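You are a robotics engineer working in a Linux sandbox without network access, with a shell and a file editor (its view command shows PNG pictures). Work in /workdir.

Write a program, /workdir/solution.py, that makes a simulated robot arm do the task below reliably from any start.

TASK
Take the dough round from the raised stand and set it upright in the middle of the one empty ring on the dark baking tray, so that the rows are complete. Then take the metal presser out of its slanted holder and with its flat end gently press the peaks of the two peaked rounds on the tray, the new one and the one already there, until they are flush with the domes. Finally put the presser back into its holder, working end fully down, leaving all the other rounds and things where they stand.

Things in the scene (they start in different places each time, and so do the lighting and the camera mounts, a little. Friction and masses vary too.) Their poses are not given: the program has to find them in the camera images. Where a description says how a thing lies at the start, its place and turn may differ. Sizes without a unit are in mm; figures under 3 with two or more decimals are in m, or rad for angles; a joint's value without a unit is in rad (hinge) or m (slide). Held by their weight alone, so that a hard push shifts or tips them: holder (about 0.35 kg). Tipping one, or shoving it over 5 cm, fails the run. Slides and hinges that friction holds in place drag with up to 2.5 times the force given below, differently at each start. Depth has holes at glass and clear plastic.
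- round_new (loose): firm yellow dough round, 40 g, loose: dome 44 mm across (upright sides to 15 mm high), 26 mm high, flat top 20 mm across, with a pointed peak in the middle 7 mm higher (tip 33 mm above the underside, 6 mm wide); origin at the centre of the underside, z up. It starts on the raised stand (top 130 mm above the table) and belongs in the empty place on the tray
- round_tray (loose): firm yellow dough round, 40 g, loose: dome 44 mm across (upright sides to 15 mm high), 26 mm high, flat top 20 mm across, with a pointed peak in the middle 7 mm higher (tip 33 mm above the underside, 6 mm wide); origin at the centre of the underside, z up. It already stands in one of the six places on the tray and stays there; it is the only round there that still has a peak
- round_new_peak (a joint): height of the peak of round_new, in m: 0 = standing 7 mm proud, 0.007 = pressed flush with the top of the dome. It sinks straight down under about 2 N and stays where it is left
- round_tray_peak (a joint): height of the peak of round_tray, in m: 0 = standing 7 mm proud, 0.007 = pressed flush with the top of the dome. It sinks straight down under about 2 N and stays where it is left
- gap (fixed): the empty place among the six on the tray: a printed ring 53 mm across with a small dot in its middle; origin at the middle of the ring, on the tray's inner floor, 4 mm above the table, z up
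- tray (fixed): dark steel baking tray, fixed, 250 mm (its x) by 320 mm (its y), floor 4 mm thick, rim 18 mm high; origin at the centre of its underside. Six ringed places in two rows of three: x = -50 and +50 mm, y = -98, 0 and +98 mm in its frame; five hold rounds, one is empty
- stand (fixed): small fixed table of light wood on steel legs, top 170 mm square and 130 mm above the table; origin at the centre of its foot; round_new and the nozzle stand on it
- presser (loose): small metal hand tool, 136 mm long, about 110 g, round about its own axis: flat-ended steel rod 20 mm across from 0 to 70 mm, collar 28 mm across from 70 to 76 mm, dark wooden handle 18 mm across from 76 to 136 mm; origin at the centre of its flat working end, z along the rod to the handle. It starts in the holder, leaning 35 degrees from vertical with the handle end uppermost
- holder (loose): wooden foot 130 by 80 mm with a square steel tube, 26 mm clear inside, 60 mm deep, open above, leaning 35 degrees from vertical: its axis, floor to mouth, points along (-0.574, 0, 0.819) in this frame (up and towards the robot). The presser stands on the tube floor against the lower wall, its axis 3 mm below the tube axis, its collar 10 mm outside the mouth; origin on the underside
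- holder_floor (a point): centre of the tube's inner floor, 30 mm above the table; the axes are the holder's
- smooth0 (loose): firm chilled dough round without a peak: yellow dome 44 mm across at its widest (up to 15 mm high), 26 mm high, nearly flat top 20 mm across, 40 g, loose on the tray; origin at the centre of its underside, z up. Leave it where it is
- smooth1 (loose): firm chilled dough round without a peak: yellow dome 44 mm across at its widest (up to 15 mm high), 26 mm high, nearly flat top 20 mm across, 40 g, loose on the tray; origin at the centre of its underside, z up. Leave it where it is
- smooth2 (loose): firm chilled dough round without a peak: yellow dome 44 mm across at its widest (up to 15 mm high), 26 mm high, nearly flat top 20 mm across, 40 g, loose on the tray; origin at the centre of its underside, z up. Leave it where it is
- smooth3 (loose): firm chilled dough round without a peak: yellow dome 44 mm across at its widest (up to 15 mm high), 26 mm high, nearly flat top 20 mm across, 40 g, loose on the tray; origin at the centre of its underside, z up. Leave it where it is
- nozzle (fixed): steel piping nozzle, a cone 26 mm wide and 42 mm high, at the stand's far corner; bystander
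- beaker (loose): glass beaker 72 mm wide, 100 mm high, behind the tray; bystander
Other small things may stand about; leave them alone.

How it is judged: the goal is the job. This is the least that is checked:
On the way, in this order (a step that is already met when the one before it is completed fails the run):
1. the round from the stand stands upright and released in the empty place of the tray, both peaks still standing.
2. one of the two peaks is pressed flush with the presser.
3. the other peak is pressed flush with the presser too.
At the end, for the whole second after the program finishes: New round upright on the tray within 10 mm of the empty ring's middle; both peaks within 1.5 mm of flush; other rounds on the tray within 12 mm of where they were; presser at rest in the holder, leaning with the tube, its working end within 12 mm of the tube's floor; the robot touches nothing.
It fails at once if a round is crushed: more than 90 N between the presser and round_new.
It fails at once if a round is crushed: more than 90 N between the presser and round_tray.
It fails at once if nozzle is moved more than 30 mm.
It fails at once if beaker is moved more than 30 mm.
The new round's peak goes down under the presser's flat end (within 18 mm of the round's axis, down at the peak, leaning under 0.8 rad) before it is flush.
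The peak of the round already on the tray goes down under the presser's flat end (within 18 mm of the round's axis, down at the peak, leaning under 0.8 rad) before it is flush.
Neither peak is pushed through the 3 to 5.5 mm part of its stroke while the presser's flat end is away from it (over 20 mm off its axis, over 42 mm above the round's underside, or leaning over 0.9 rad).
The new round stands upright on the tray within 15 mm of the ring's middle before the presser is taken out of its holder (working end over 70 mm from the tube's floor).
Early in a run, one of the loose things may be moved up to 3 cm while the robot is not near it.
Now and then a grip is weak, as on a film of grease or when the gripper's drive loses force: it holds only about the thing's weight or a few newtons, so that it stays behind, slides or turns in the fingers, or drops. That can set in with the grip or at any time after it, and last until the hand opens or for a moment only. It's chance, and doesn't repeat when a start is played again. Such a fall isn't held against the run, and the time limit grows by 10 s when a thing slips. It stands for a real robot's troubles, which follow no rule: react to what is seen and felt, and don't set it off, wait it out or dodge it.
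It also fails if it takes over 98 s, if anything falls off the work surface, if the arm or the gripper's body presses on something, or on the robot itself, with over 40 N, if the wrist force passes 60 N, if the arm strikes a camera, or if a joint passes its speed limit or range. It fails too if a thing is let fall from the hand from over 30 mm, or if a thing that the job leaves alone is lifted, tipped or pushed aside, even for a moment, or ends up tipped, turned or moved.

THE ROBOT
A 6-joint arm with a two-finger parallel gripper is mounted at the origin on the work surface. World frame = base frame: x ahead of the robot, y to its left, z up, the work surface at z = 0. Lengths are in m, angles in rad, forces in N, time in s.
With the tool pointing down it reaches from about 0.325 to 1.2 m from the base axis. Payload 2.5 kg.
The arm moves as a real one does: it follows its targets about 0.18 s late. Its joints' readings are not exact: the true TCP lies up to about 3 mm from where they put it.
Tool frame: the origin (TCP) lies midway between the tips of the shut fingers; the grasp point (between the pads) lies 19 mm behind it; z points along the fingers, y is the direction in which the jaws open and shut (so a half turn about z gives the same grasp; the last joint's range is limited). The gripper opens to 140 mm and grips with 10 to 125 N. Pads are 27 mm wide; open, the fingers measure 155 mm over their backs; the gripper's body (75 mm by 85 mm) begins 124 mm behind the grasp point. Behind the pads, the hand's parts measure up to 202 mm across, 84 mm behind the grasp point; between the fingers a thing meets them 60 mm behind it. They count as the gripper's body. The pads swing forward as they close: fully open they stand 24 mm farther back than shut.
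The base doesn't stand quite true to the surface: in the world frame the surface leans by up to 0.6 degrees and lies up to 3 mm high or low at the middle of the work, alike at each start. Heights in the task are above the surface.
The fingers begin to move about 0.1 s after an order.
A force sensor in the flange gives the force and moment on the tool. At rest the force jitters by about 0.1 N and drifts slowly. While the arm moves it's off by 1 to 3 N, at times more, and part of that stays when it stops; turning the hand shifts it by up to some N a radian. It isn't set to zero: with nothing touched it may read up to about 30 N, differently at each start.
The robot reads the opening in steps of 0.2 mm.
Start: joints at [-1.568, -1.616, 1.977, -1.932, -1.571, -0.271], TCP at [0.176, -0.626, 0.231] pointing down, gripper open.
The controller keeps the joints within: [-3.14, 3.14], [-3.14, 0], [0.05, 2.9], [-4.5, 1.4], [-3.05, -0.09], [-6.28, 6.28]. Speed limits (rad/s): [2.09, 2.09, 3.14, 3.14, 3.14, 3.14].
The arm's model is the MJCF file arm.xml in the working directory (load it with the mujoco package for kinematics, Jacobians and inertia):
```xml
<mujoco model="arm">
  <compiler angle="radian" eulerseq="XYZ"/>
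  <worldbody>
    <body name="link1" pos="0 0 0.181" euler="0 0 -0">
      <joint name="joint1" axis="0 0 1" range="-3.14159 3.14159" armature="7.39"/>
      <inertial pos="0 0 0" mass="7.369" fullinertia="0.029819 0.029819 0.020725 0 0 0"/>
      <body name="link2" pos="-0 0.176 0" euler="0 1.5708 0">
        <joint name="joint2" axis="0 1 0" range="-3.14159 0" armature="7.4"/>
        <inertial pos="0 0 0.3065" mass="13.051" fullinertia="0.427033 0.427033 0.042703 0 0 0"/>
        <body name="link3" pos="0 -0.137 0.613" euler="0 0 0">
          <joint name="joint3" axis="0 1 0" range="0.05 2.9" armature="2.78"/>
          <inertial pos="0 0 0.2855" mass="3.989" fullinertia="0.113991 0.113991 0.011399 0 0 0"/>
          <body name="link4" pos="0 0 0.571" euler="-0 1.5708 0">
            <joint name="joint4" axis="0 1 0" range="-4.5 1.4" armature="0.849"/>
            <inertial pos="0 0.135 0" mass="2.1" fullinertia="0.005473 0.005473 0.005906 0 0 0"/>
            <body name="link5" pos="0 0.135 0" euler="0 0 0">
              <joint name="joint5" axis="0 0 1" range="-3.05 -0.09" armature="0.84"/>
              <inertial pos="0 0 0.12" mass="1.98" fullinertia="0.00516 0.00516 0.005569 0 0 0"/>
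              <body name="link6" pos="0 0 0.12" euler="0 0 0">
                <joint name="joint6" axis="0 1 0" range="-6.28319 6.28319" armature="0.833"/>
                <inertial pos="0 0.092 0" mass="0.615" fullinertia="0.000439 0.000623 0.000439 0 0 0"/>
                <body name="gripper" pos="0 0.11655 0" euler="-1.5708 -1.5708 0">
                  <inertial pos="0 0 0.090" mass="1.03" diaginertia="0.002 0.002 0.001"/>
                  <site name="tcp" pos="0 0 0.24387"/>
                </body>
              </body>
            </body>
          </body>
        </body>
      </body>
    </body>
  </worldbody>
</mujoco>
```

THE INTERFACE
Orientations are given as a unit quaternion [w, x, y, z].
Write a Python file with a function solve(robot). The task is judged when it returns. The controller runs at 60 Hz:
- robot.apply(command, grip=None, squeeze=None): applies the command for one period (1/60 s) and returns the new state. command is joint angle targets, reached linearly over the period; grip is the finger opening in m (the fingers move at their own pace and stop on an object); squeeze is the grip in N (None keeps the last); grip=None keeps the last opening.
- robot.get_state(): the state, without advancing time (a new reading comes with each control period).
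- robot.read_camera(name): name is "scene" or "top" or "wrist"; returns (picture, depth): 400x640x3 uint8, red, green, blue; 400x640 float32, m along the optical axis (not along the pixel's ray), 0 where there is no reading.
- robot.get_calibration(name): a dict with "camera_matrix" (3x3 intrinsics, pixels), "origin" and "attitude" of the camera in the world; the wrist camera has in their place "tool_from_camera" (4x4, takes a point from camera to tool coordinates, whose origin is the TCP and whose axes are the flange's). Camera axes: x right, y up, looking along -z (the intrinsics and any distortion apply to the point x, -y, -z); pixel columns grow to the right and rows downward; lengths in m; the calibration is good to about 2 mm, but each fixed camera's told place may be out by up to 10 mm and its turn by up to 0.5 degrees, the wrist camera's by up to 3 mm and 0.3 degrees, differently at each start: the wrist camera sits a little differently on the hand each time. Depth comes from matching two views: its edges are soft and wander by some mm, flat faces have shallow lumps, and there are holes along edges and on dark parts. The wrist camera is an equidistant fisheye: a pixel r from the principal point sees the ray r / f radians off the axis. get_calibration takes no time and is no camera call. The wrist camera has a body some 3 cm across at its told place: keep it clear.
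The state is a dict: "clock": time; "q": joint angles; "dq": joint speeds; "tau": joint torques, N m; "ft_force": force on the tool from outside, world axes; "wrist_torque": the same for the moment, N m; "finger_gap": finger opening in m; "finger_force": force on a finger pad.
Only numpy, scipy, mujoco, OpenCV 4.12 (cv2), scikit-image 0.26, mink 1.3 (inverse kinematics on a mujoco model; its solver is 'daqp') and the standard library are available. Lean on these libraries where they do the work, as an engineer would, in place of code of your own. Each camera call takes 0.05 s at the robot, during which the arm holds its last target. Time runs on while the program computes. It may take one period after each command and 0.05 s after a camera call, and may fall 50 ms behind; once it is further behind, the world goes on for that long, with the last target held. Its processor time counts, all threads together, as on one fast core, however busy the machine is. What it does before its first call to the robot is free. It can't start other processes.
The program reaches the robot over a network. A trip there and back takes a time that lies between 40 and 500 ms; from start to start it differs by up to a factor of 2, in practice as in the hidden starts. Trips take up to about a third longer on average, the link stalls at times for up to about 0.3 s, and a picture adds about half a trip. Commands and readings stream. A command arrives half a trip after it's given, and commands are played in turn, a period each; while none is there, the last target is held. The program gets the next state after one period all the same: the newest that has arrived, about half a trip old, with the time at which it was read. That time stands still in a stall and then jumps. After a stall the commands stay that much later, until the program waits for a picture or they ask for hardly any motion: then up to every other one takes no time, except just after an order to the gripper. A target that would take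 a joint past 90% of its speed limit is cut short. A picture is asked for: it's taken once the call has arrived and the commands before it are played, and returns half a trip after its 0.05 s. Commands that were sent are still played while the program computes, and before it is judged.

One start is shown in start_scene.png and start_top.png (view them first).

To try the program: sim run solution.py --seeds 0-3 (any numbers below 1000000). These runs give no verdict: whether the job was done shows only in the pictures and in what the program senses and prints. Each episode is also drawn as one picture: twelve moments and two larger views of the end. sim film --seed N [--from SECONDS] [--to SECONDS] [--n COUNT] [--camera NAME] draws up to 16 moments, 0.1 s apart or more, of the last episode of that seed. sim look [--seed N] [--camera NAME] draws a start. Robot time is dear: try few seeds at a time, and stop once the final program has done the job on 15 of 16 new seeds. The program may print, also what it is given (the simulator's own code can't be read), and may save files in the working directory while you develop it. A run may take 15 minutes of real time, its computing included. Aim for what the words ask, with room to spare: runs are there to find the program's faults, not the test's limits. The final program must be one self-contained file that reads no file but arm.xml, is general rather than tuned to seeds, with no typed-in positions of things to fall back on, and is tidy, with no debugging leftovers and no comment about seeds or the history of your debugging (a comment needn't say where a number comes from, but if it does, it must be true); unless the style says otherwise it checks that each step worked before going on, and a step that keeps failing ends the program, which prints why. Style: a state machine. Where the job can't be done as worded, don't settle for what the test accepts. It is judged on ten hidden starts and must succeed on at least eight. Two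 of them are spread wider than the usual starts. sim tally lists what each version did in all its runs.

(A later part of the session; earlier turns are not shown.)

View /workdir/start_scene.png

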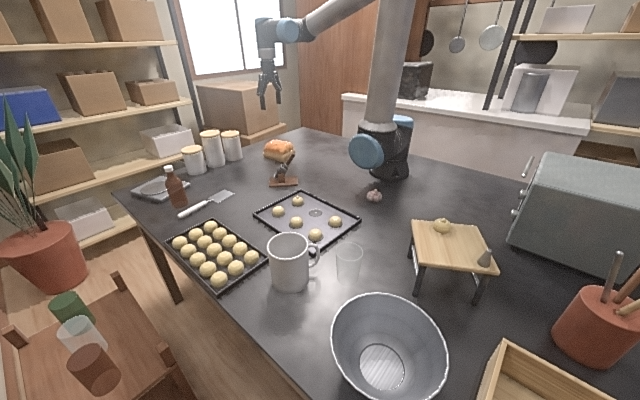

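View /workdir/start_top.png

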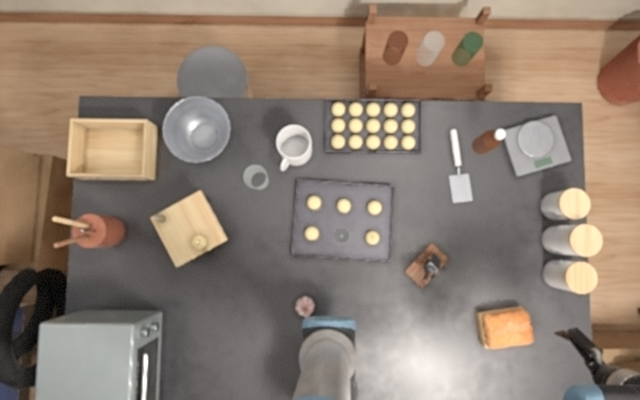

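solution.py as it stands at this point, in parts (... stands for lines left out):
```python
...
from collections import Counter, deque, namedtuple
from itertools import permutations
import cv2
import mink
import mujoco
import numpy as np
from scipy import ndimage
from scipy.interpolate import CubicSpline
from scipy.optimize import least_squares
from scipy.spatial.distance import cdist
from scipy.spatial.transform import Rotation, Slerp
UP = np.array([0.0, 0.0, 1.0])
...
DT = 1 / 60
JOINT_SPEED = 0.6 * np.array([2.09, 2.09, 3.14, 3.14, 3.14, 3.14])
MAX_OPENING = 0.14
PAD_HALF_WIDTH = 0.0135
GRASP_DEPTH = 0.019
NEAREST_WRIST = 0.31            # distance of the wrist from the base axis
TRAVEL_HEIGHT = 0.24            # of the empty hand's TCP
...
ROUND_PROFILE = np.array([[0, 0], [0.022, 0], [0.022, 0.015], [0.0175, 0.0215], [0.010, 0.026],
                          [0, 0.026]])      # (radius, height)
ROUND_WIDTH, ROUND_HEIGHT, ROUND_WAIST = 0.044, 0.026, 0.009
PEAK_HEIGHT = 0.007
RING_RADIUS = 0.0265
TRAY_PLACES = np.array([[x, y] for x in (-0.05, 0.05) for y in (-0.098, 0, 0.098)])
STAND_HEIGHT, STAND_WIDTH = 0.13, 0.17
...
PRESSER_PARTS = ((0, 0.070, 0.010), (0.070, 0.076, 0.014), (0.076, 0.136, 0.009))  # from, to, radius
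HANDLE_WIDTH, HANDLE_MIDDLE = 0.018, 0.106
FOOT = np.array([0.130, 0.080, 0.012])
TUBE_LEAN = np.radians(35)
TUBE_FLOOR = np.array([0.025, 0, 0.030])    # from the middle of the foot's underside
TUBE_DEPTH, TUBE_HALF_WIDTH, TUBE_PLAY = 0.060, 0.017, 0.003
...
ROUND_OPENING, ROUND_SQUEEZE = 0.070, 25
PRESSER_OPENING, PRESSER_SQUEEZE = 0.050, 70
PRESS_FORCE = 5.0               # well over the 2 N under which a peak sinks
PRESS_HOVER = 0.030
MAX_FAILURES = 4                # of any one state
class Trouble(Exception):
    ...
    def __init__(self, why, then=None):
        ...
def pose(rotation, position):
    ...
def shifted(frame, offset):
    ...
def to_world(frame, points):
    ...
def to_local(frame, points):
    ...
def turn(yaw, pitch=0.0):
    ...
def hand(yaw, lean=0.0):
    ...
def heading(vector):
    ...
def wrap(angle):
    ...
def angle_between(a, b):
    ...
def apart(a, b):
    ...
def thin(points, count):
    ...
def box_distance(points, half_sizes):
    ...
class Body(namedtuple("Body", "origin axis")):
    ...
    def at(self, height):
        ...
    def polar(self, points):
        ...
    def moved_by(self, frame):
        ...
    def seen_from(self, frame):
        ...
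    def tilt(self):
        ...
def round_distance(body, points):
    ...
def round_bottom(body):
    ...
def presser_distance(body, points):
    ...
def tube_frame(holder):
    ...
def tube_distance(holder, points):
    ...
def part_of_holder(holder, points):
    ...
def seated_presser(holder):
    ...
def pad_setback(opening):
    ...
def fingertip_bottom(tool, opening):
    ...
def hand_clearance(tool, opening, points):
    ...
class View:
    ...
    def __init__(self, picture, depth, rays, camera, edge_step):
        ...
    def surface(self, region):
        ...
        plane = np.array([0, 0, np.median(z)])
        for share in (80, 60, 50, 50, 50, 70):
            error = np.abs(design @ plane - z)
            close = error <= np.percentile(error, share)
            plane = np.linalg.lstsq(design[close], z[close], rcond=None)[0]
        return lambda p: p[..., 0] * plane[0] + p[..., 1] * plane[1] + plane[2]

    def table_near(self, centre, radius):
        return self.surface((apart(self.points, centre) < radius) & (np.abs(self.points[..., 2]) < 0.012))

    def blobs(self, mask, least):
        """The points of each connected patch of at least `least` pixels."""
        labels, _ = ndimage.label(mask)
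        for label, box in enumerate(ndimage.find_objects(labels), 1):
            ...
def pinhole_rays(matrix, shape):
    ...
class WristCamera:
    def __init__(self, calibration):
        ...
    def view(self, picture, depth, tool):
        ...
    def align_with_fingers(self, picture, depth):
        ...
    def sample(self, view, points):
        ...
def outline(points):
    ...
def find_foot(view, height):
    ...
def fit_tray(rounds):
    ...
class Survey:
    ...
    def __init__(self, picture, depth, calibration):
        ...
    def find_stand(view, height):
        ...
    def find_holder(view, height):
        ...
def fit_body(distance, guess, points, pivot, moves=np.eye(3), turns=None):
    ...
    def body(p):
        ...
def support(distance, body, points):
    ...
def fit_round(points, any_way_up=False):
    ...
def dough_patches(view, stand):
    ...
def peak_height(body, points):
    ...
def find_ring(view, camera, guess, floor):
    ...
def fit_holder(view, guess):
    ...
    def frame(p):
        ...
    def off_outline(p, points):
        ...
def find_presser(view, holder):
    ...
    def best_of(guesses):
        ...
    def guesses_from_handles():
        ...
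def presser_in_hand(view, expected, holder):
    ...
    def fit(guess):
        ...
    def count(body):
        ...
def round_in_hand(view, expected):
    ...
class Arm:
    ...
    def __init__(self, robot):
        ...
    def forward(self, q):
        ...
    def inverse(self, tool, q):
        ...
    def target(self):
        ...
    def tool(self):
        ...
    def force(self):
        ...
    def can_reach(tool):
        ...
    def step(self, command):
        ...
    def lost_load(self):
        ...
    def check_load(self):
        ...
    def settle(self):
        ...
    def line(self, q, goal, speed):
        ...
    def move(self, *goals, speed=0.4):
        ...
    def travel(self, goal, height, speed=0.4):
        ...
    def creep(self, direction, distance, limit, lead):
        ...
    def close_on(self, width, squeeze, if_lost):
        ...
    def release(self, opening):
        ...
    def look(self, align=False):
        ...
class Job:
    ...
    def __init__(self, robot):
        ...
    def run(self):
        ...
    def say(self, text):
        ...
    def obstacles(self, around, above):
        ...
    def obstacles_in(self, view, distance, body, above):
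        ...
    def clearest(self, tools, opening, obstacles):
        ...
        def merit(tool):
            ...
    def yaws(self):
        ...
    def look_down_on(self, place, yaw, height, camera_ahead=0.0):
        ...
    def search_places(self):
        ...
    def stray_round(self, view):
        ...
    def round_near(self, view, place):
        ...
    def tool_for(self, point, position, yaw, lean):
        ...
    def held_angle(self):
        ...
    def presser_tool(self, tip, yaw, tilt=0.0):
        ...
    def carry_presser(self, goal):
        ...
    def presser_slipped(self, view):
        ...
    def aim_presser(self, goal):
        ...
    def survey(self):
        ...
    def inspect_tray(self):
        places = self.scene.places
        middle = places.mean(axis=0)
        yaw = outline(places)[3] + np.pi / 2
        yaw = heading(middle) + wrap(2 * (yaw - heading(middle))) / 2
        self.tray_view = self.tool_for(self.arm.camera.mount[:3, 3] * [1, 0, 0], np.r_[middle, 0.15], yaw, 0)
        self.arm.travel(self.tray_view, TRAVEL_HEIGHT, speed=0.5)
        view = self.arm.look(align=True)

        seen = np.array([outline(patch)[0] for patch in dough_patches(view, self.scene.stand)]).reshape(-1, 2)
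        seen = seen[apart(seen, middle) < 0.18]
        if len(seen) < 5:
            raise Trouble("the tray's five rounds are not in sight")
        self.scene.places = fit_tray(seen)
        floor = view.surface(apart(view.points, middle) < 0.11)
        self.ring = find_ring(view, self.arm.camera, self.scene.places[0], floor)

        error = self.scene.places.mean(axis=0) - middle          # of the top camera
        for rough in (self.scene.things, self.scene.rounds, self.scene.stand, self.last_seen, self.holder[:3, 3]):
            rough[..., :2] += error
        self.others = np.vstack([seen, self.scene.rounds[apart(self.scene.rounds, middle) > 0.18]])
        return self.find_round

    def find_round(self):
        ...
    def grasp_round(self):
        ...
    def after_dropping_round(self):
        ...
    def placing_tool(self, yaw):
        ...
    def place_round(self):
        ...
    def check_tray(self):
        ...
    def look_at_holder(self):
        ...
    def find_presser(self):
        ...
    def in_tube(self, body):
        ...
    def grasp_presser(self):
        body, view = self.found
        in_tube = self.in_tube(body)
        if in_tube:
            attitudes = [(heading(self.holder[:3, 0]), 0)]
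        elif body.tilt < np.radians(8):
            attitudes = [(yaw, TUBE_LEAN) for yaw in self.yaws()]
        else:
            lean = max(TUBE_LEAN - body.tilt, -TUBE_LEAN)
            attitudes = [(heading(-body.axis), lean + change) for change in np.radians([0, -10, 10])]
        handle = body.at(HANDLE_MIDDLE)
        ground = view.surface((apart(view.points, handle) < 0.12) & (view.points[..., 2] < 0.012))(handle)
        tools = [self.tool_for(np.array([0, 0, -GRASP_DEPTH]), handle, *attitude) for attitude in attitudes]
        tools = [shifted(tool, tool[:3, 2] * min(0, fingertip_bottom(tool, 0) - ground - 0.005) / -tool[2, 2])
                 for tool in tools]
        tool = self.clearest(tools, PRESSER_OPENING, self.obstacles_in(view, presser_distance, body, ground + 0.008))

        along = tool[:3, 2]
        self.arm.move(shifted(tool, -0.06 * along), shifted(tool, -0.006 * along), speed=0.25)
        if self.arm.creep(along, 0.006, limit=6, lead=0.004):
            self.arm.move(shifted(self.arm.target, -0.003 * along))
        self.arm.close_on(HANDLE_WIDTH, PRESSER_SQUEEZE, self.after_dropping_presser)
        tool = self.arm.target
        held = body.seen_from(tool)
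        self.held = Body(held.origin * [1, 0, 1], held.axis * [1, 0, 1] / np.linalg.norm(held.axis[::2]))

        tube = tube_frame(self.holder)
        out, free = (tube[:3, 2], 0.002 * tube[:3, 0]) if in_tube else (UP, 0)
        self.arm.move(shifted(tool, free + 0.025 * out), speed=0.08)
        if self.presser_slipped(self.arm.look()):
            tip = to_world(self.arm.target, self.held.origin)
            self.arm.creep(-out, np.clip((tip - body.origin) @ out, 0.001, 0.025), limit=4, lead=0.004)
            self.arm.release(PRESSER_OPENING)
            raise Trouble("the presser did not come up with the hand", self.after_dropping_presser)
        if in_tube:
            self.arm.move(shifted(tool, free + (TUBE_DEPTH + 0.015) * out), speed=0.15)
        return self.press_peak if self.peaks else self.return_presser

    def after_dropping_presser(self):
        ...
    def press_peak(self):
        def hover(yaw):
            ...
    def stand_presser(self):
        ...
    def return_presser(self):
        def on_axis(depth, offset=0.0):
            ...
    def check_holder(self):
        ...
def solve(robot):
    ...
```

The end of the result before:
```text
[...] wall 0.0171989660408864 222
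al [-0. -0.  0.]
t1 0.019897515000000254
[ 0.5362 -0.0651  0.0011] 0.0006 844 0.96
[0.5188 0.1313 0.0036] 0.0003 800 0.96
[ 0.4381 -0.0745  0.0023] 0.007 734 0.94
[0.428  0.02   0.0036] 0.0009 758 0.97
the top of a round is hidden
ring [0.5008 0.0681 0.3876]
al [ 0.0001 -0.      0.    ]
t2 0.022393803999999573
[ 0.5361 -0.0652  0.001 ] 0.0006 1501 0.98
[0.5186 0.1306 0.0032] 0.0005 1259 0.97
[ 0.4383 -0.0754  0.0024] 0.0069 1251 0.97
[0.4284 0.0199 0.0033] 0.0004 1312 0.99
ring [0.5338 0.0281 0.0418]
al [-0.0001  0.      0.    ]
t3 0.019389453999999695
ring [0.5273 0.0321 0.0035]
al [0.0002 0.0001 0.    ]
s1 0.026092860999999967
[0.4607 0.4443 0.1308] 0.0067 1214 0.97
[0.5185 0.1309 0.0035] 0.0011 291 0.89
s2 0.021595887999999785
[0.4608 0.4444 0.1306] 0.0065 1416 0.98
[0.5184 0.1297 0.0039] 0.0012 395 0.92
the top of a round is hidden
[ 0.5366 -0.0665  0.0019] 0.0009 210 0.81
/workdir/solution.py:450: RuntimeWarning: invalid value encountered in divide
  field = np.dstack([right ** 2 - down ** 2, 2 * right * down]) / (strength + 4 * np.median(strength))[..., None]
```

```bash
cd /workdir; python - <<'E'
s=open('solution.py').read()
s=s.replace('''    def table_near(self, centre, radius):
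        return self.surface((apart(self.points, centre) < radius) & (np.abs(self.points[..., 2]) < 0.012))''','''    def table_near(self, centre, radius):
        return self.surface((apart(self.points, centre) < radius) & (np.abs(self.points[..., 2]) < 0.016))''')
s=s.replace("floor = view.surface(apart(view.points, middle) < 0.11)","floor = view.table_near(middle, 0.11)")
s=s.replace("view.surface((apart(view.points, handle) < 0.12) & (view.points[..., 2] < 0.012))(handle)","view.table_near(handle, 0.12)(handle)")
s=s.replace('''        if in_tube:
            attitudes = [(heading(self.holder[:3, 0]), 0)]
''','''        if in_tube:
            axis = tube_frame(self.holder)[:3, 2]
            body = Body(body.at(HANDLE_MIDDLE) - HANDLE_MIDDLE * axis, axis)
            attitudes = [(heading(self.holder[:3, 0]), 0)]
''')
open('solution.py','w').write(s)
E
cat > devtail.py <<'E'

# ---- development logging
import pickle as _pk, os as _os, traceback as _tb
class _Rec:
    def __init__(s,r): s.r=r; s.log=[]; s.pics=[]; s.name=''; s.cal={}; s.job=None; s.hook=None
    def get_state(s): return s.r.get_state()
    def get_calibration(s,n): s.cal[n]=s.r.get_calibration(n); return s.cal[n]
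    def apply(s,c,grip=None,squeeze=None):
        if s.hook: grip,squeeze=s.hook(s,grip,squeeze)
        st=s.r.apply(c,grip=grip,squeeze=squeeze); s.log.append((s.name,np.array(c),grip,st)); return st
    def read_camera(s,n):
        im,z=s.r.read_camera(n); j=s.job
        s.pics.append(dict(state=s.name,cam=n,im=im,z=z,st=s.r.get_state(),mount=j.arm.camera.mount.copy(),
             held=None if j.held is None else tuple(j.held),holder=j.holder)); return im,z
def solve(robot):
    np.set_printoptions(precision=4,suppress=True)
    rec=_Rec(robot); job=Job(rec); rec.job=job; rec.hook=globals().get('_hook'); marks=[]
    tag=_os.urandom(2).hex(); print('tag',tag)
    def wrap_(name):
        f=getattr(job,name)
        def g():
            rec.name=name; marks.append(f"{name}@{job.arm.state['clock']:.1f}"); return f()
        g.__name__=name; setattr(job,name,g)
    for n in 'survey inspect_tray find_round grasp_round after_dropping_round place_round check_tray find_presser grasp_presser after_dropping_presser press_peak stand_presser return_presser check_holder'.split(): wrap_(n)
    ps=job.presser_slipped; H=[]
    def ps2(v):
        r=ps(v); H.append(f"{np.degrees(job.held_angle()):.1f}/{job.held.origin[0]*1e3:.1f},{job.held.origin[2]*1e3:.1f}"); return r
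    job.presser_slipped=ps2
    cr=job.arm.creep; C=[]
    def cr2(d,dist,limit,lead):
        job.arm.settle(); f0=job.arm.force; p0=job.arm.tool[:3,3]; r=cr(d,dist,limit,lead)
        C.append(f"{rec.name[:7]}:{'HIT' if r else '-'}{(job.arm.tool[:3,3]-p0)@d*1e3:.1f}mm,{(job.arm.force-f0)@-d:.1f}N"); return r
    job.arm.creep=cr2
    try: job.run()
    except Exception: print(_tb.format_exc())
    print(' '.join(marks)); print('held',*H); print('creep',*C)
    _pk.dump(dict(log=rec.log,pics=rec.pics,cal=rec.cal),open(f'/workdir/data/r_{tag}.pkl','wb'))
E
cat > dev.sh <<'E'
#!/bin/bash
cat solution.py devtail.py $2 > dev.py; sim run dev.py --seeds $1
E
chmod +x dev.sh; ./dev.sh 1
```

```text
seed 1: ran (70.13 s, 0.75 s of it while the program computed)
  peaks (forces smoothed over 0.04 s; joint_speed as a share of its limit): {'wrist_N': 17.42, 'joint_speed': 0.5}
  printed:
    tag 0626
     20.2 s  round set 0.9 mm from the ring's middle
     34.5 s  press_peak: the peak is not flush yet
     40.4 s  press_peak: the peak is not flush yet
     47.6 s  peak pressed from 3.7 to -0.0 mm
     55.9 s  peak pressed from 7.1 to 0.9 mm
     68.5 s  presser back, -0.5 mm above the tube's floor
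     68.5 s  done
    survey@0.0 inspect_tray@0.0 find_round@4.8 grasp_round@7.8 place_round@12.1 check_tray@18.3 find_presser@20.2 grasp_presser@22.8 press_peak@27.9 press_peak@34.5 press_peak@40.4 press_peak@47.6 return_presser@55.9 check_holder@66.0
    held 34.4/60.4,69.0 34.4/60.3,68.8 34.3/60.2,69.0 34.3/60.3,69.2 34.3/60.2,68.9 34.3/60.4,69.0 34.3/60.3,69.0 34.2/60.1,69.0 34.3/60.2,69.0 34.3/60.2,69.1
    creep grasp_r:-7.8mm,0.4N place_r:-4.7mm,0.1N grasp_p:-5.7mm,-0.2N press_p:HIT4.4mm,5.1N press_p:HIT6.3mm,5.2N press_p:HIT10.7mm,6.0N press_p:HIT10.6mm,6.4N return_:-11.7mm,0.2N return_:-48.7mm,0.1N return_:-3.8mm,-0.1N
seed 1 drawn, picture: /workdir/pics/film_5_1.png
1 run
```

View /workdir/pics/film_5_1.png

```bash
cd /workdir; cat > tr.py <<'E'
import sys,pickle,numpy as np,mujoco
d=pickle.load(open(f'data/r_{sys.argv[1]}.pkl','rb'));a,b,k=float(sys.argv[2]),float(sys.argv[3]),int(sys.argv[4])
m=mujoco.MjModel.from_xml_path('arm.xml');D=mujoco.MjData(m)
def fk(q):D.qpos[:]=q;mujoco.mj_kinematics(m,D);return D.site_xpos[0].copy()*1e3
np.set_printoptions(precision=2,suppress=True)
for n,c,g,s in [l for l in d['log'] if a<=l[3]['clock']<=b][::k]:
    print(f"{s['clock']:.2f} {n[:8]} cmdz {fk(c)[2]:.2f}",fk(s['q']),s['ft_force'],f"{s['finger_gap']*1e3:.1f} {s['finger_force']:.0f}")
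E
cat > sheet.py <<'E'
import sys,pickle,numpy as np,cv2
d=pickle.load(open(f'data/r_{sys.argv[1]}.pkl','rb'));P=d['pics']
if len(sys.argv)>2:P=[P[int(i)] for i in sys.argv[2:]]
I=[]
for i,p in enumerate(P):
    im=p['im'][...,::-1].copy()
    if len(P)>9: im=im[:320,120:520].copy()
    cv2.putText(im,f"{i} {p['state']} {p['st']['clock']:.1f}",(5,15),0,.5,(0,255,0),1);I.append(im)
n=5 if len(P)>9 else min(3,len(P))
while len(I)%n:I.append(I[0]*0)
cv2.imwrite('m.png',np.vstack([np.hstack(I[k:k+n]) for k in range(0,len(I),n)]))
E
python sheet.py 0626; python tr.py 0626 31 34.5 6; echo; python tr.py 0626 42 47 5;echo;  python tr.py 0626 50 55.5 5
```

View /workdir/m.png

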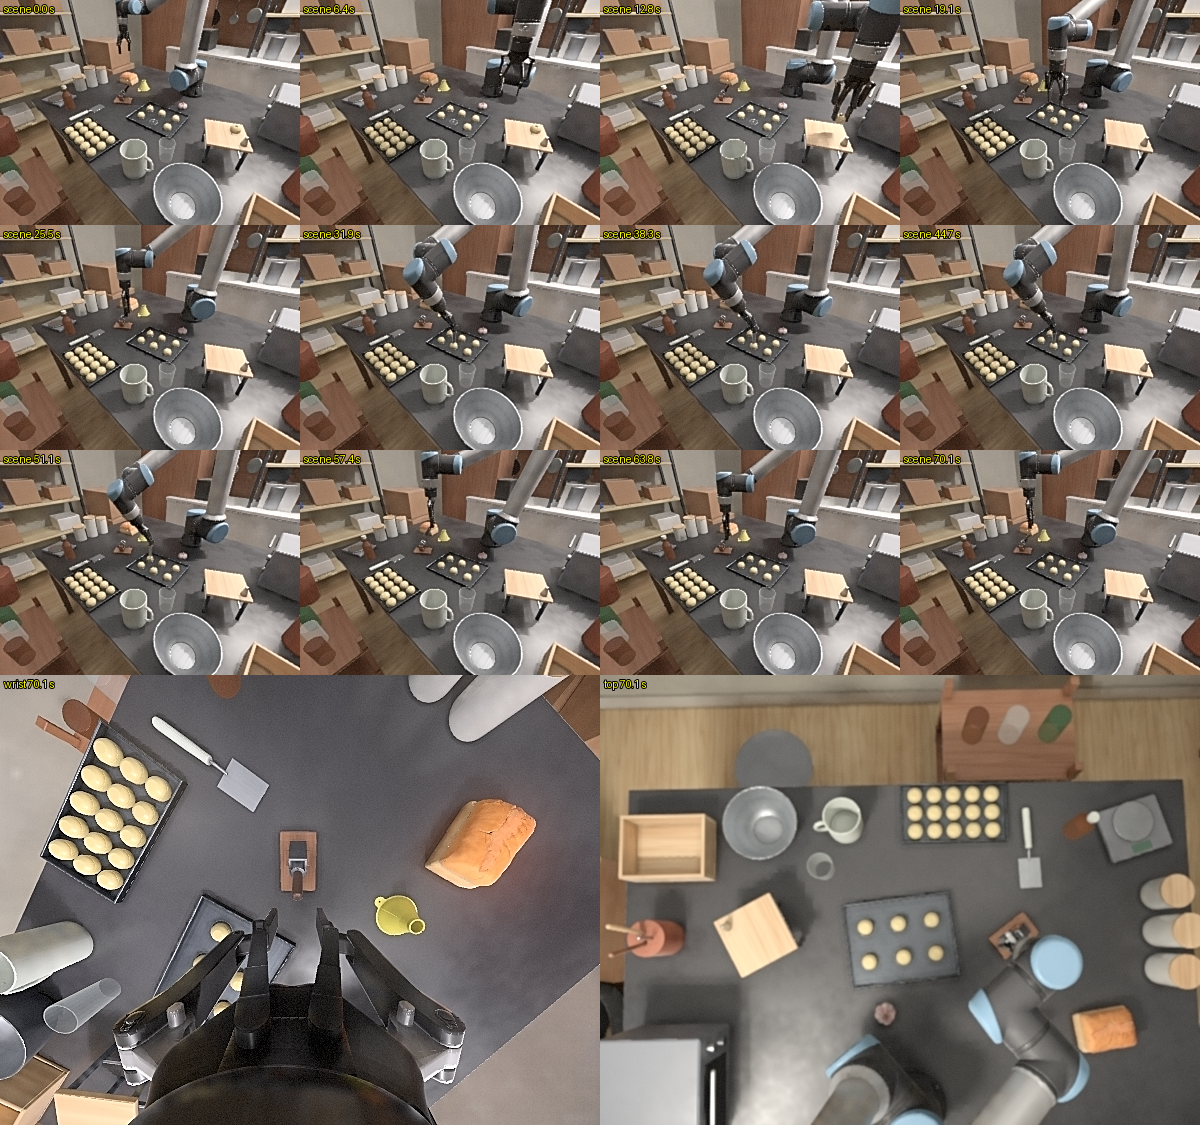

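```text
31.00 press_pe cmdz 130.31 [516.16  34.96 142.84] [ 4.14 -5.6  -7.03] 15.3 68
31.08 press_pe cmdz 130.31 [515.97  34.84 138.12] [ 4.59 -4.76 -8.04] 15.3 68
31.19 press_pe cmdz 130.31 [515.67  34.73 133.17] [ 4.06 -4.75 -8.14] 15.3 68
31.29 press_pe cmdz 130.31 [515.59  34.68 131.18] [ 3.82 -5.05 -7.37] 15.3 68
31.39 press_pe cmdz 130.31 [515.63  34.65 130.54] [ 3.66 -4.92 -7.36] 15.3 68
31.49 press_pe cmdz 130.06 [515.65  34.64 130.34] [ 3.38 -5.19 -7.54] 15.3 68
31.60 press_pe cmdz 129.76 [515.66  34.63 130.28] [ 3.59 -5.31 -7.47] 15.3 68
31.66 press_pe cmdz 129.46 [515.66  34.63 130.25] [ 3.8  -5.39 -7.58] 15.3 68
31.80 press_pe cmdz 129.16 [515.68  34.64 130.07] [ 3.68 -5.09 -7.42] 15.3 68
31.88 press_pe cmdz 128.86 [515.68  34.63 129.84] [ 3.47 -5.31 -7.45] 15.3 68
31.98 press_pe cmdz 128.56 [515.67  34.63 129.58] [ 4.02 -4.92 -7.46] 15.3 68
32.10 press_pe cmdz 128.26 [515.68  34.63 129.24] [ 3.54 -5.13 -7.86] 15.3 68
32.20 press_pe cmdz 127.96 [515.65  34.63 128.93] [ 3.7  -5.18 -7.43] 15.3 68
32.29 press_pe cmdz 127.66 [515.66  34.63 128.66] [ 3.77 -5.21 -7.14] 15.3 68
32.40 press_pe cmdz 127.36 [515.66  34.63 128.36] [ 3.7  -5.16 -7.53] 15.3 68
32.49 press_pe cmdz 127.06 [515.68  34.63 128.09] [ 3.44 -4.65 -7.36] 15.3 68
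32.59 press_pe cmdz 126.76 [515.67  34.63 127.75] [ 3.41 -5.07 -7.84] 15.3 68
32.70 press_pe cmdz 126.46 [515.66  34.64 127.4 ] [ 3.46 -4.98 -7.07] 15.3 68
32.80 press_pe cmdz 126.16 [515.66  34.63 127.1 ] [ 3.54 -4.84 -7.05] 15.3 68
32.89 press_pe cmdz 125.86 [515.66  34.62 126.84] [ 3.73 -4.77 -4.47] 15.3 68
32.99 press_pe cmdz 125.56 [515.74  34.61 126.7 ] [ 2.99 -4.47 -2.19] 15.3 69
33.08 press_pe cmdz 125.35 [515.74  34.6  126.46] [ 3.14 -4.79 -2.57] 15.3 69
33.20 press_pe cmdz 125.05 [515.75  34.61 126.12] [ 3.3  -5.17 -2.23] 15.3 69
33.29 press_pe cmdz 126.64 [515.76  34.6  125.86] [ 3.31 -4.96 -2.16] 15.3 69
33.40 press_pe cmdz 131.27 [515.74  34.61 125.58] [ 2.82 -4.93 -2.44] 15.3 69
33.49 press_pe cmdz 139.22 [515.72  34.61 125.62] [ 3.24 -4.9  -5.94] 15.3 69
33.60 press_pe cmdz 146.62 [515.61  34.64 126.35] [ 3.33 -4.98 -8.  ] 15.3 68
33.68 press_pe cmdz 150.06 [515.54  34.65 128.7 ] [ 4.03 -4.58 -7.65] 15.3 68
33.78 press_pe cmdz 150.31 [515.56  34.65 134.32] [ 4.2  -4.97 -8.32] 15.3 68
33.90 press_pe cmdz 150.31 [515.72  34.62 142.32] [ 3.79 -5.17 -7.26] 15.3 68
33.98 press_pe cmdz 150.31 [515.81  34.58 146.59] [ 3.97 -5.37 -7.46] 15.3 68
34.08 press_pe cmdz 150.31 [515.8   34.6  148.92] [ 4.03 -5.49 -7.31] 15.3 68
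34.19 press_pe cmdz 150.31 [515.72  34.62 149.91] [ 4.02 -5.02 -7.88] 15.3 68

42.00 press_pe cmdz 130.41 [515.52  34.73 132.25] [ 3.9  -4.72 -7.21] 15.3 68
42.06 press_pe cmdz 130.41 [515.51  34.72 131.32] [ 3.82 -4.85 -7.37] 15.3 68
42.17 press_pe cmdz 130.36 [515.57  34.72 130.6 ] [ 4.01 -5.04 -7.22] 15.3 68
42.27 press_pe cmdz 130.11 [515.59  34.71 130.44] [ 3.68 -4.75 -6.97] 15.3 68
42.33 press_pe cmdz 129.86 [515.6  34.7 130.4] [ 3.93 -4.82 -7.55] 15.3 68
42.43 press_pe cmdz 129.61 [515.6   34.7  130.36] [ 3.96 -5.03 -7.2 ] 15.3 68
42.50 press_pe cmdz 129.36 [515.59  34.7  130.27] [ 4.   -5.15 -7.26] 15.3 68
42.59 press_pe cmdz 129.11 [515.61  34.71 130.08] [ 3.71 -4.62 -7.03] 15.3 68
42.67 press_pe cmdz 128.86 [515.6   34.71 129.85] [ 3.52 -4.9  -7.25] 15.3 68
42.77 press_pe cmdz 128.61 [515.59  34.71 129.57] [ 3.81 -5.14 -7.49] 15.3 68
42.85 press_pe cmdz 128.36 [515.59  34.72 129.33] [ 3.61 -5.49 -7.26] 15.3 68
42.92 press_pe cmdz 128.11 [515.59  34.7  129.13] [ 3.52 -5.1  -7.44] 15.3 68
43.01 press_pe cmdz 127.86 [515.59  34.71 128.84] [ 3.6  -5.2  -7.36] 15.3 68
43.09 press_pe cmdz 127.61 [515.59  34.71 128.59] [ 3.66 -4.91 -7.36] 15.3 68
43.17 press_pe cmdz 127.36 [515.59  34.71 128.38] [ 3.21 -4.71 -7.17] 15.3 68
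43.26 press_pe cmdz 127.11 [515.59  34.72 128.1 ] [ 3.73 -4.86 -7.44] 15.3 68
43.32 press_pe cmdz 126.86 [515.59  34.7  127.93] [ 3.24 -4.8  -7.41] 15.3 68
43.42 press_pe cmdz 126.61 [515.6   34.71 127.6 ] [ 3.81 -4.98 -7.43] 15.3 68
43.50 press_pe cmdz 126.36 [515.59  34.71 127.37] [ 3.89 -5.07 -7.23] 15.3 68
43.56 press_pe cmdz 126.11 [515.61  34.71 127.2 ] [ 3.51 -4.9  -7.36] 15.3 68
43.67 press_pe cmdz 125.86 [515.59  34.7  126.87] [ 3.81 -4.87 -7.44] 15.3 68
43.76 press_pe cmdz 125.61 [515.58  34.71 126.59] [ 3.59 -4.98 -7.24] 15.3 68
43.84 press_pe cmdz 125.36 [515.59  34.71 126.36] [ 3.78 -4.58 -7.78] 15.3 68
43.93 press_pe cmdz 125.11 [515.59  34.71 126.07] [ 3.83 -5.25 -7.49] 15.3 68
43.98 press_pe cmdz 124.86 [515.6   34.71 125.97] [ 4.08 -5.34 -7.4 ] 15.3 68
44.08 press_pe cmdz 124.61 [515.59  34.71 125.64] [ 3.89 -5.35 -7.09] 15.3 68
44.18 press_pe cmdz 124.36 [515.6   34.7  125.32] [ 3.6  -4.91 -7.13] 15.3 68
44.24 press_pe cmdz 124.11 [515.59  34.71 125.13] [ 3.81 -4.99 -7.05] 15.3 68
44.34 press_pe cmdz 123.86 [515.6   34.7  124.85] [ 4.26 -5.08 -7.35] 15.3 68
44.41 press_pe cmdz 123.61 [515.59  34.71 124.65] [ 3.9  -5.27 -7.58] 15.3 68
44.51 press_pe cmdz 123.36 [515.6   34.71 124.35] [ 4.02 -4.77 -7.08] 15.3 68
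44.59 press_pe cmdz 123.11 [515.6   34.71 124.11] [ 4.11 -5.12 -5.45] 15.3 68
44.68 press_pe cmdz 122.86 [515.68  34.68 123.97] [ 3.56 -5.11 -2.85] 15.3 68
44.77 press_pe cmdz 122.61 [515.68  34.68 123.78] [ 3.79 -4.83 -2.93] 15.3 68
44.84 press_pe cmdz 122.40 [515.68  34.69 123.56] [ 3.73 -4.84 -2.82] 15.3 69
44.92 press_pe cmdz 122.16 [515.69  34.68 123.31] [ 3.3  -4.99 -3.17] 15.3 69
44.98 press_pe cmdz 121.97 [515.68  34.7  123.13] [ 3.61 -5.25 -2.89] 15.3 69
45.10 press_pe cmdz 121.73 [515.67  34.69 122.8 ] [ 3.14 -5.04 -2.93] 15.3 69
45.18 press_pe cmdz 121.48 [515.68  34.69 122.62] [ 3.36 -4.87 -2.61] 15.3 69
45.24 press_pe cmdz 121.29 [515.67  34.69 122.43] [ 2.95 -4.66 -2.57] 15.3 69
45.34 press_pe cmdz 121.04 [515.69  34.68 122.17] [ 3.38 -5.04 -2.26] 15.3 69
45.42 press_pe cmdz 120.79 [515.67  34.69 121.94] [ 3.78 -5.04 -2.41] 15.3 69
45.51 press_pe cmdz 120.55 [515.66  34.7  121.69] [ 3.45 -4.76 -2.81] 15.3 69
45.59 press_pe cmdz 120.31 [515.67  34.69 121.47] [ 3.7  -4.76 -2.52] 15.3 69
45.67 press_pe cmdz 120.10 [515.68  34.7  121.26] [ 3.33 -5.06 -2.72] 15.3 69
45.77 press_pe cmdz 119.86 [515.67  34.69 120.96] [ 3.21 -5.06 -2.64] 15.3 69
45.84 press_pe cmdz 119.61 [515.66  34.69 120.74] [ 3.26 -5.38 -2.52] 15.3 69
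45.91 press_pe cmdz 119.42 [515.67  34.68 120.59] [ 3.6  -5.06 -2.65] 15.3 69
46.00 press_pe cmdz 119.20 [515.67  34.7  120.34] [ 3.27 -4.75 -2.41] 15.3 69
46.10 press_pe cmdz 118.96 [515.67  34.69 120.05] [ 3.75 -4.61 -2.73] 15.3 69
46.14 press_pe cmdz 118.77 [515.67  34.69 119.92] [ 3.19 -4.78 -1.53] 15.3 69
46.27 press_pe cmdz 119.83 [515.78  34.67 119.79] [ 3.01 -4.59  4.7 ] 15.3 69
46.33 press_pe cmdz 121.96 [515.85  34.66 119.76] [ 2.35 -4.43  7.53] 15.3 69
46.42 press_pe cmdz 127.23 [515.91  34.63 119.71] [ 2.7  -3.99 10.07] 15.3 70
46.50 press_pe cmdz 134.70 [515.84  34.64 119.82] [ 2.25 -4.71  2.74] 15.3 69
46.59 press_pe cmdz 142.27 [515.64  34.69 120.21] [ 3.39 -5.07 -8.11] 15.3 68
46.67 press_pe cmdz 147.80 [515.49  34.73 122.34] [ 3.35 -4.91 -8.36] 15.3 68
46.75 press_pe cmdz 150.19 [515.45  34.73 126.32] [ 3.8  -6.44 -7.97] 15.3 68
46.85 press_pe cmdz 150.41 [515.54  34.71 133.91] [ 3.97 -4.7  -7.97] 15.3 68
46.93 press_pe cmdz 150.41 [515.66  34.7  140.49] [ 3.15 -4.28 -6.78] 15.3 68

50.00 press_pe cmdz 130.28 [427.45 -73.36 144.08] [ 4.11 -4.54 -6.7 ] 15.3 68
50.08 press_pe cmdz 130.28 [427.22 -73.5  139.27] [ 4.77 -4.38 -7.68] 15.3 68
50.17 press_pe cmdz 130.28 [426.95 -73.6  134.83] [ 4.11 -5.02 -7.61] 15.3 68
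50.25 press_pe cmdz 130.28 [426.77 -73.68 132.13] [ 4.47 -4.83 -7.56] 15.3 68
50.32 press_pe cmdz 130.28 [426.75 -73.72 131.11] [ 3.8  -4.86 -7.48] 15.3 68
50.42 press_pe cmdz 130.28 [426.78 -73.76 130.5 ] [ 4.01 -5.26 -6.94] 15.3 68
50.49 press_pe cmdz 130.08 [426.79 -73.77 130.34] [ 4.03 -4.92 -6.72] 15.3 68
50.57 press_pe cmdz 129.83 [426.81 -73.79 130.27] [ 3.68 -5.16 -6.63] 15.3 68
50.67 press_pe cmdz 129.58 [426.8  -73.79 130.24] [ 3.71 -5.19 -6.8 ] 15.3 68
50.74 press_pe cmdz 129.33 [426.81 -73.79 130.18] [ 3.83 -5.25 -6.86] 15.3 68
50.83 press_pe cmdz 129.08 [426.81 -73.79 130.03] [ 4.01 -5.11 -6.96] 15.3 68
50.89 press_pe cmdz 128.83 [426.81 -73.79 129.87] [ 4.13 -4.81 -6.55] 15.3 68
50.96 press_pe cmdz 128.58 [426.81 -73.79 129.67] [ 3.93 -5.01 -6.6 ] 15.3 68
51.08 press_pe cmdz 128.33 [426.8  -73.8  129.32] [ 4.05 -5.07 -7.14] 15.3 68
51.17 press_pe cmdz 128.08 [426.81 -73.8  129.07] [ 3.98 -4.67 -6.83] 15.3 68
51.23 press_pe cmdz 127.83 [426.8  -73.79 128.9 ] [ 3.74 -5.19 -6.94] 15.3 68
51.33 press_pe cmdz 127.58 [426.81 -73.79 128.59] [ 3.96 -4.65 -7.26] 15.3 68
51.41 press_pe cmdz 127.33 [426.8  -73.79 128.34] [ 4.17 -4.9  -7.36] 15.3 68
51.49 press_pe cmdz 127.08 [426.8  -73.79 128.09] [ 3.75 -5.13 -7.09] 15.3 68
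51.58 press_pe cmdz 126.83 [426.81 -73.8  127.84] [ 4.18 -4.71 -7.63] 15.3 68
51.67 press_pe cmdz 126.58 [426.8  -73.79 127.59] [ 3.38 -4.71 -7.2 ] 15.3 68
51.75 press_pe cmdz 126.33 [426.82 -73.8  127.35] [ 3.91 -4.96 -6.98] 15.3 68
51.83 press_pe cmdz 126.08 [426.81 -73.79 127.12] [ 3.89 -5.2  -6.67] 15.3 68
51.91 press_pe cmdz 125.83 [426.8  -73.79 126.87] [ 3.7  -4.88 -7.02] 15.3 68
52.00 press_pe cmdz 125.58 [426.85 -73.82 126.69] [ 3.45 -4.62 -3.18] 15.3 68
52.08 press_pe cmdz 125.36 [426.86 -73.82 126.5 ] [ 3.67 -4.71 -3.69] 15.3 68
52.16 press_pe cmdz 125.13 [426.88 -73.83 126.27] [ 3.77 -4.15 -3.26] 15.3 68
52.25 press_pe cmdz 124.88 [426.86 -73.82 125.99] [ 3.25 -4.24 -3.13] 15.3 68
52.32 press_pe cmdz 124.64 [426.88 -73.82 125.79] [ 3.65 -4.62 -3.52] 15.3 68
52.41 press_pe cmdz 124.40 [426.87 -73.81 125.52] [ 3.48 -4.53 -3.64] 15.3 68
52.49 press_pe cmdz 124.15 [426.86 -73.81 125.28] [ 3.52 -4.65 -3.44] 15.3 68
52.58 press_pe cmdz 123.91 [426.86 -73.82 125.02] [ 3.47 -4.89 -3.57] 15.3 68
52.66 press_pe cmdz 123.67 [426.87 -73.81 124.82] [ 3.79 -4.83 -3.  ] 15.3 68
52.73 press_pe cmdz 123.49 [426.86 -73.82 124.62] [ 3.31 -4.34 -3.53] 15.3 68
52.83 press_pe cmdz 123.24 [426.86 -73.81 124.32] [ 3.46 -4.11 -3.26] 15.3 68
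52.92 press_pe cmdz 122.99 [426.86 -73.82 124.06] [ 3.44 -4.25 -3.51] 15.3 68
52.98 press_pe cmdz 122.74 [426.86 -73.81 123.88] [ 3.58 -4.54 -3.2 ] 15.3 68
53.08 press_pe cmdz 122.51 [426.86 -73.81 123.63] [ 3.28 -4.32 -3.25] 15.3 68
53.15 press_pe cmdz 122.30 [426.87 -73.81 123.44] [ 3.57 -4.37 -3.32] 15.3 68
53.25 press_pe cmdz 122.11 [426.85 -73.8  123.16] [ 3.44 -4.04 -3.08] 15.3 68
53.33 press_pe cmdz 121.86 [426.87 -73.81 122.93] [ 3.41 -4.6  -2.86] 15.3 68
53.42 press_pe cmdz 121.61 [426.85 -73.8  122.65] [ 3.08 -4.45 -3.08] 15.3 68
53.49 press_pe cmdz 121.36 [426.86 -73.81 122.46] [ 3.3  -4.54 -2.9 ] 15.3 68
53.58 press_pe cmdz 121.11 [426.86 -73.81 122.2 ] [ 3.37 -4.48 -3.2 ] 15.3 68
53.67 press_pe cmdz 120.86 [426.87 -73.81 121.95] [ 3.31 -4.27 -3.47] 15.3 68
53.74 press_pe cmdz 120.61 [426.84 -73.81 121.72] [ 2.93 -4.18 -3.28] 15.3 68
53.78 press_pe cmdz 120.42 [426.87 -73.81 121.61] [ 3.35 -4.28 -3.38] 15.3 68
53.91 press_pe cmdz 120.37 [426.84 -73.8  121.22] [ 3.11 -4.62 -2.86] 15.3 68
53.98 press_pe cmdz 120.12 [426.85 -73.81 121.05] [ 3.18 -4.26 -3.37] 15.3 68
54.08 press_pe cmdz 119.87 [426.85 -73.81 120.86] [ 3.26 -4.48 -3.37] 15.3 68
54.14 press_pe cmdz 119.62 [426.85 -73.81 120.73] [ 3.26 -4.71 -3.2 ] 15.3 68
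54.24 press_pe cmdz 119.38 [426.85 -73.8  120.53] [ 2.97 -4.4  -3.24] 15.3 68
54.30 press_pe cmdz 119.25 [426.86 -73.81 120.39] [ 3.24 -4.74 -2.9 ] 15.3 68
54.41 press_pe cmdz 119.00 [426.85 -73.81 120.09] [ 3.43 -4.46 -3.43] 15.3 68
54.49 press_pe cmdz 118.75 [426.86 -73.81 119.87] [ 3.2  -4.61 -0.37] 15.3 69
54.58 press_pe cmdz 119.81 [426.95 -73.87 119.78] [ 3.12 -4.26  4.52] 15.3 69
54.67 press_pe cmdz 121.94 [427.03 -73.91 119.71] [ 2.73 -3.67  8.88] 15.3 69
54.75 press_pe cmdz 127.21 [427.11 -73.97 119.66] [ 2.46 -3.29 12.38] 15.3 70
54.83 press_pe cmdz 134.67 [427.02 -73.92 119.79] [ 2.86 -4.48  2.36] 15.3 69
54.91 press_pe cmdz 142.22 [426.87 -73.82 120.17] [ 3.91 -5.28 -7.75] 15.3 68
54.99 press_pe cmdz 147.71 [426.71 -73.74 122.3 ] [ 3.49 -4.75 -7.62] 15.3 68
55.08 press_pe cmdz 150.07 [426.68 -73.74 127.44] [ 2.93 -4.68 -7.66] 15.3 68
55.16 press_pe cmdz 150.28 [426.76 -73.77 133.21] [ 3.4  -5.04 -8.09] 15.3 68
55.22 press_pe cmdz 150.28 [426.82 -73.8  137.92] [ 3.76 -5.07 -7.31] 15.3 68
55.33 press_pe cmdz 150.28 [426.96 -73.86 145.48] [ 4.81 -4.81 -6.68] 15.3 68
55.40 press_pe cmdz 150.28 [426.97 -73.86 147.88] [ 3.78 -5.62 -6.78] 15.3 68
55.49 press_pe cmdz 150.28 [426.92 -73.84 149.42] [ 3.63 -5.1  -7.57] 15.3 68
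```

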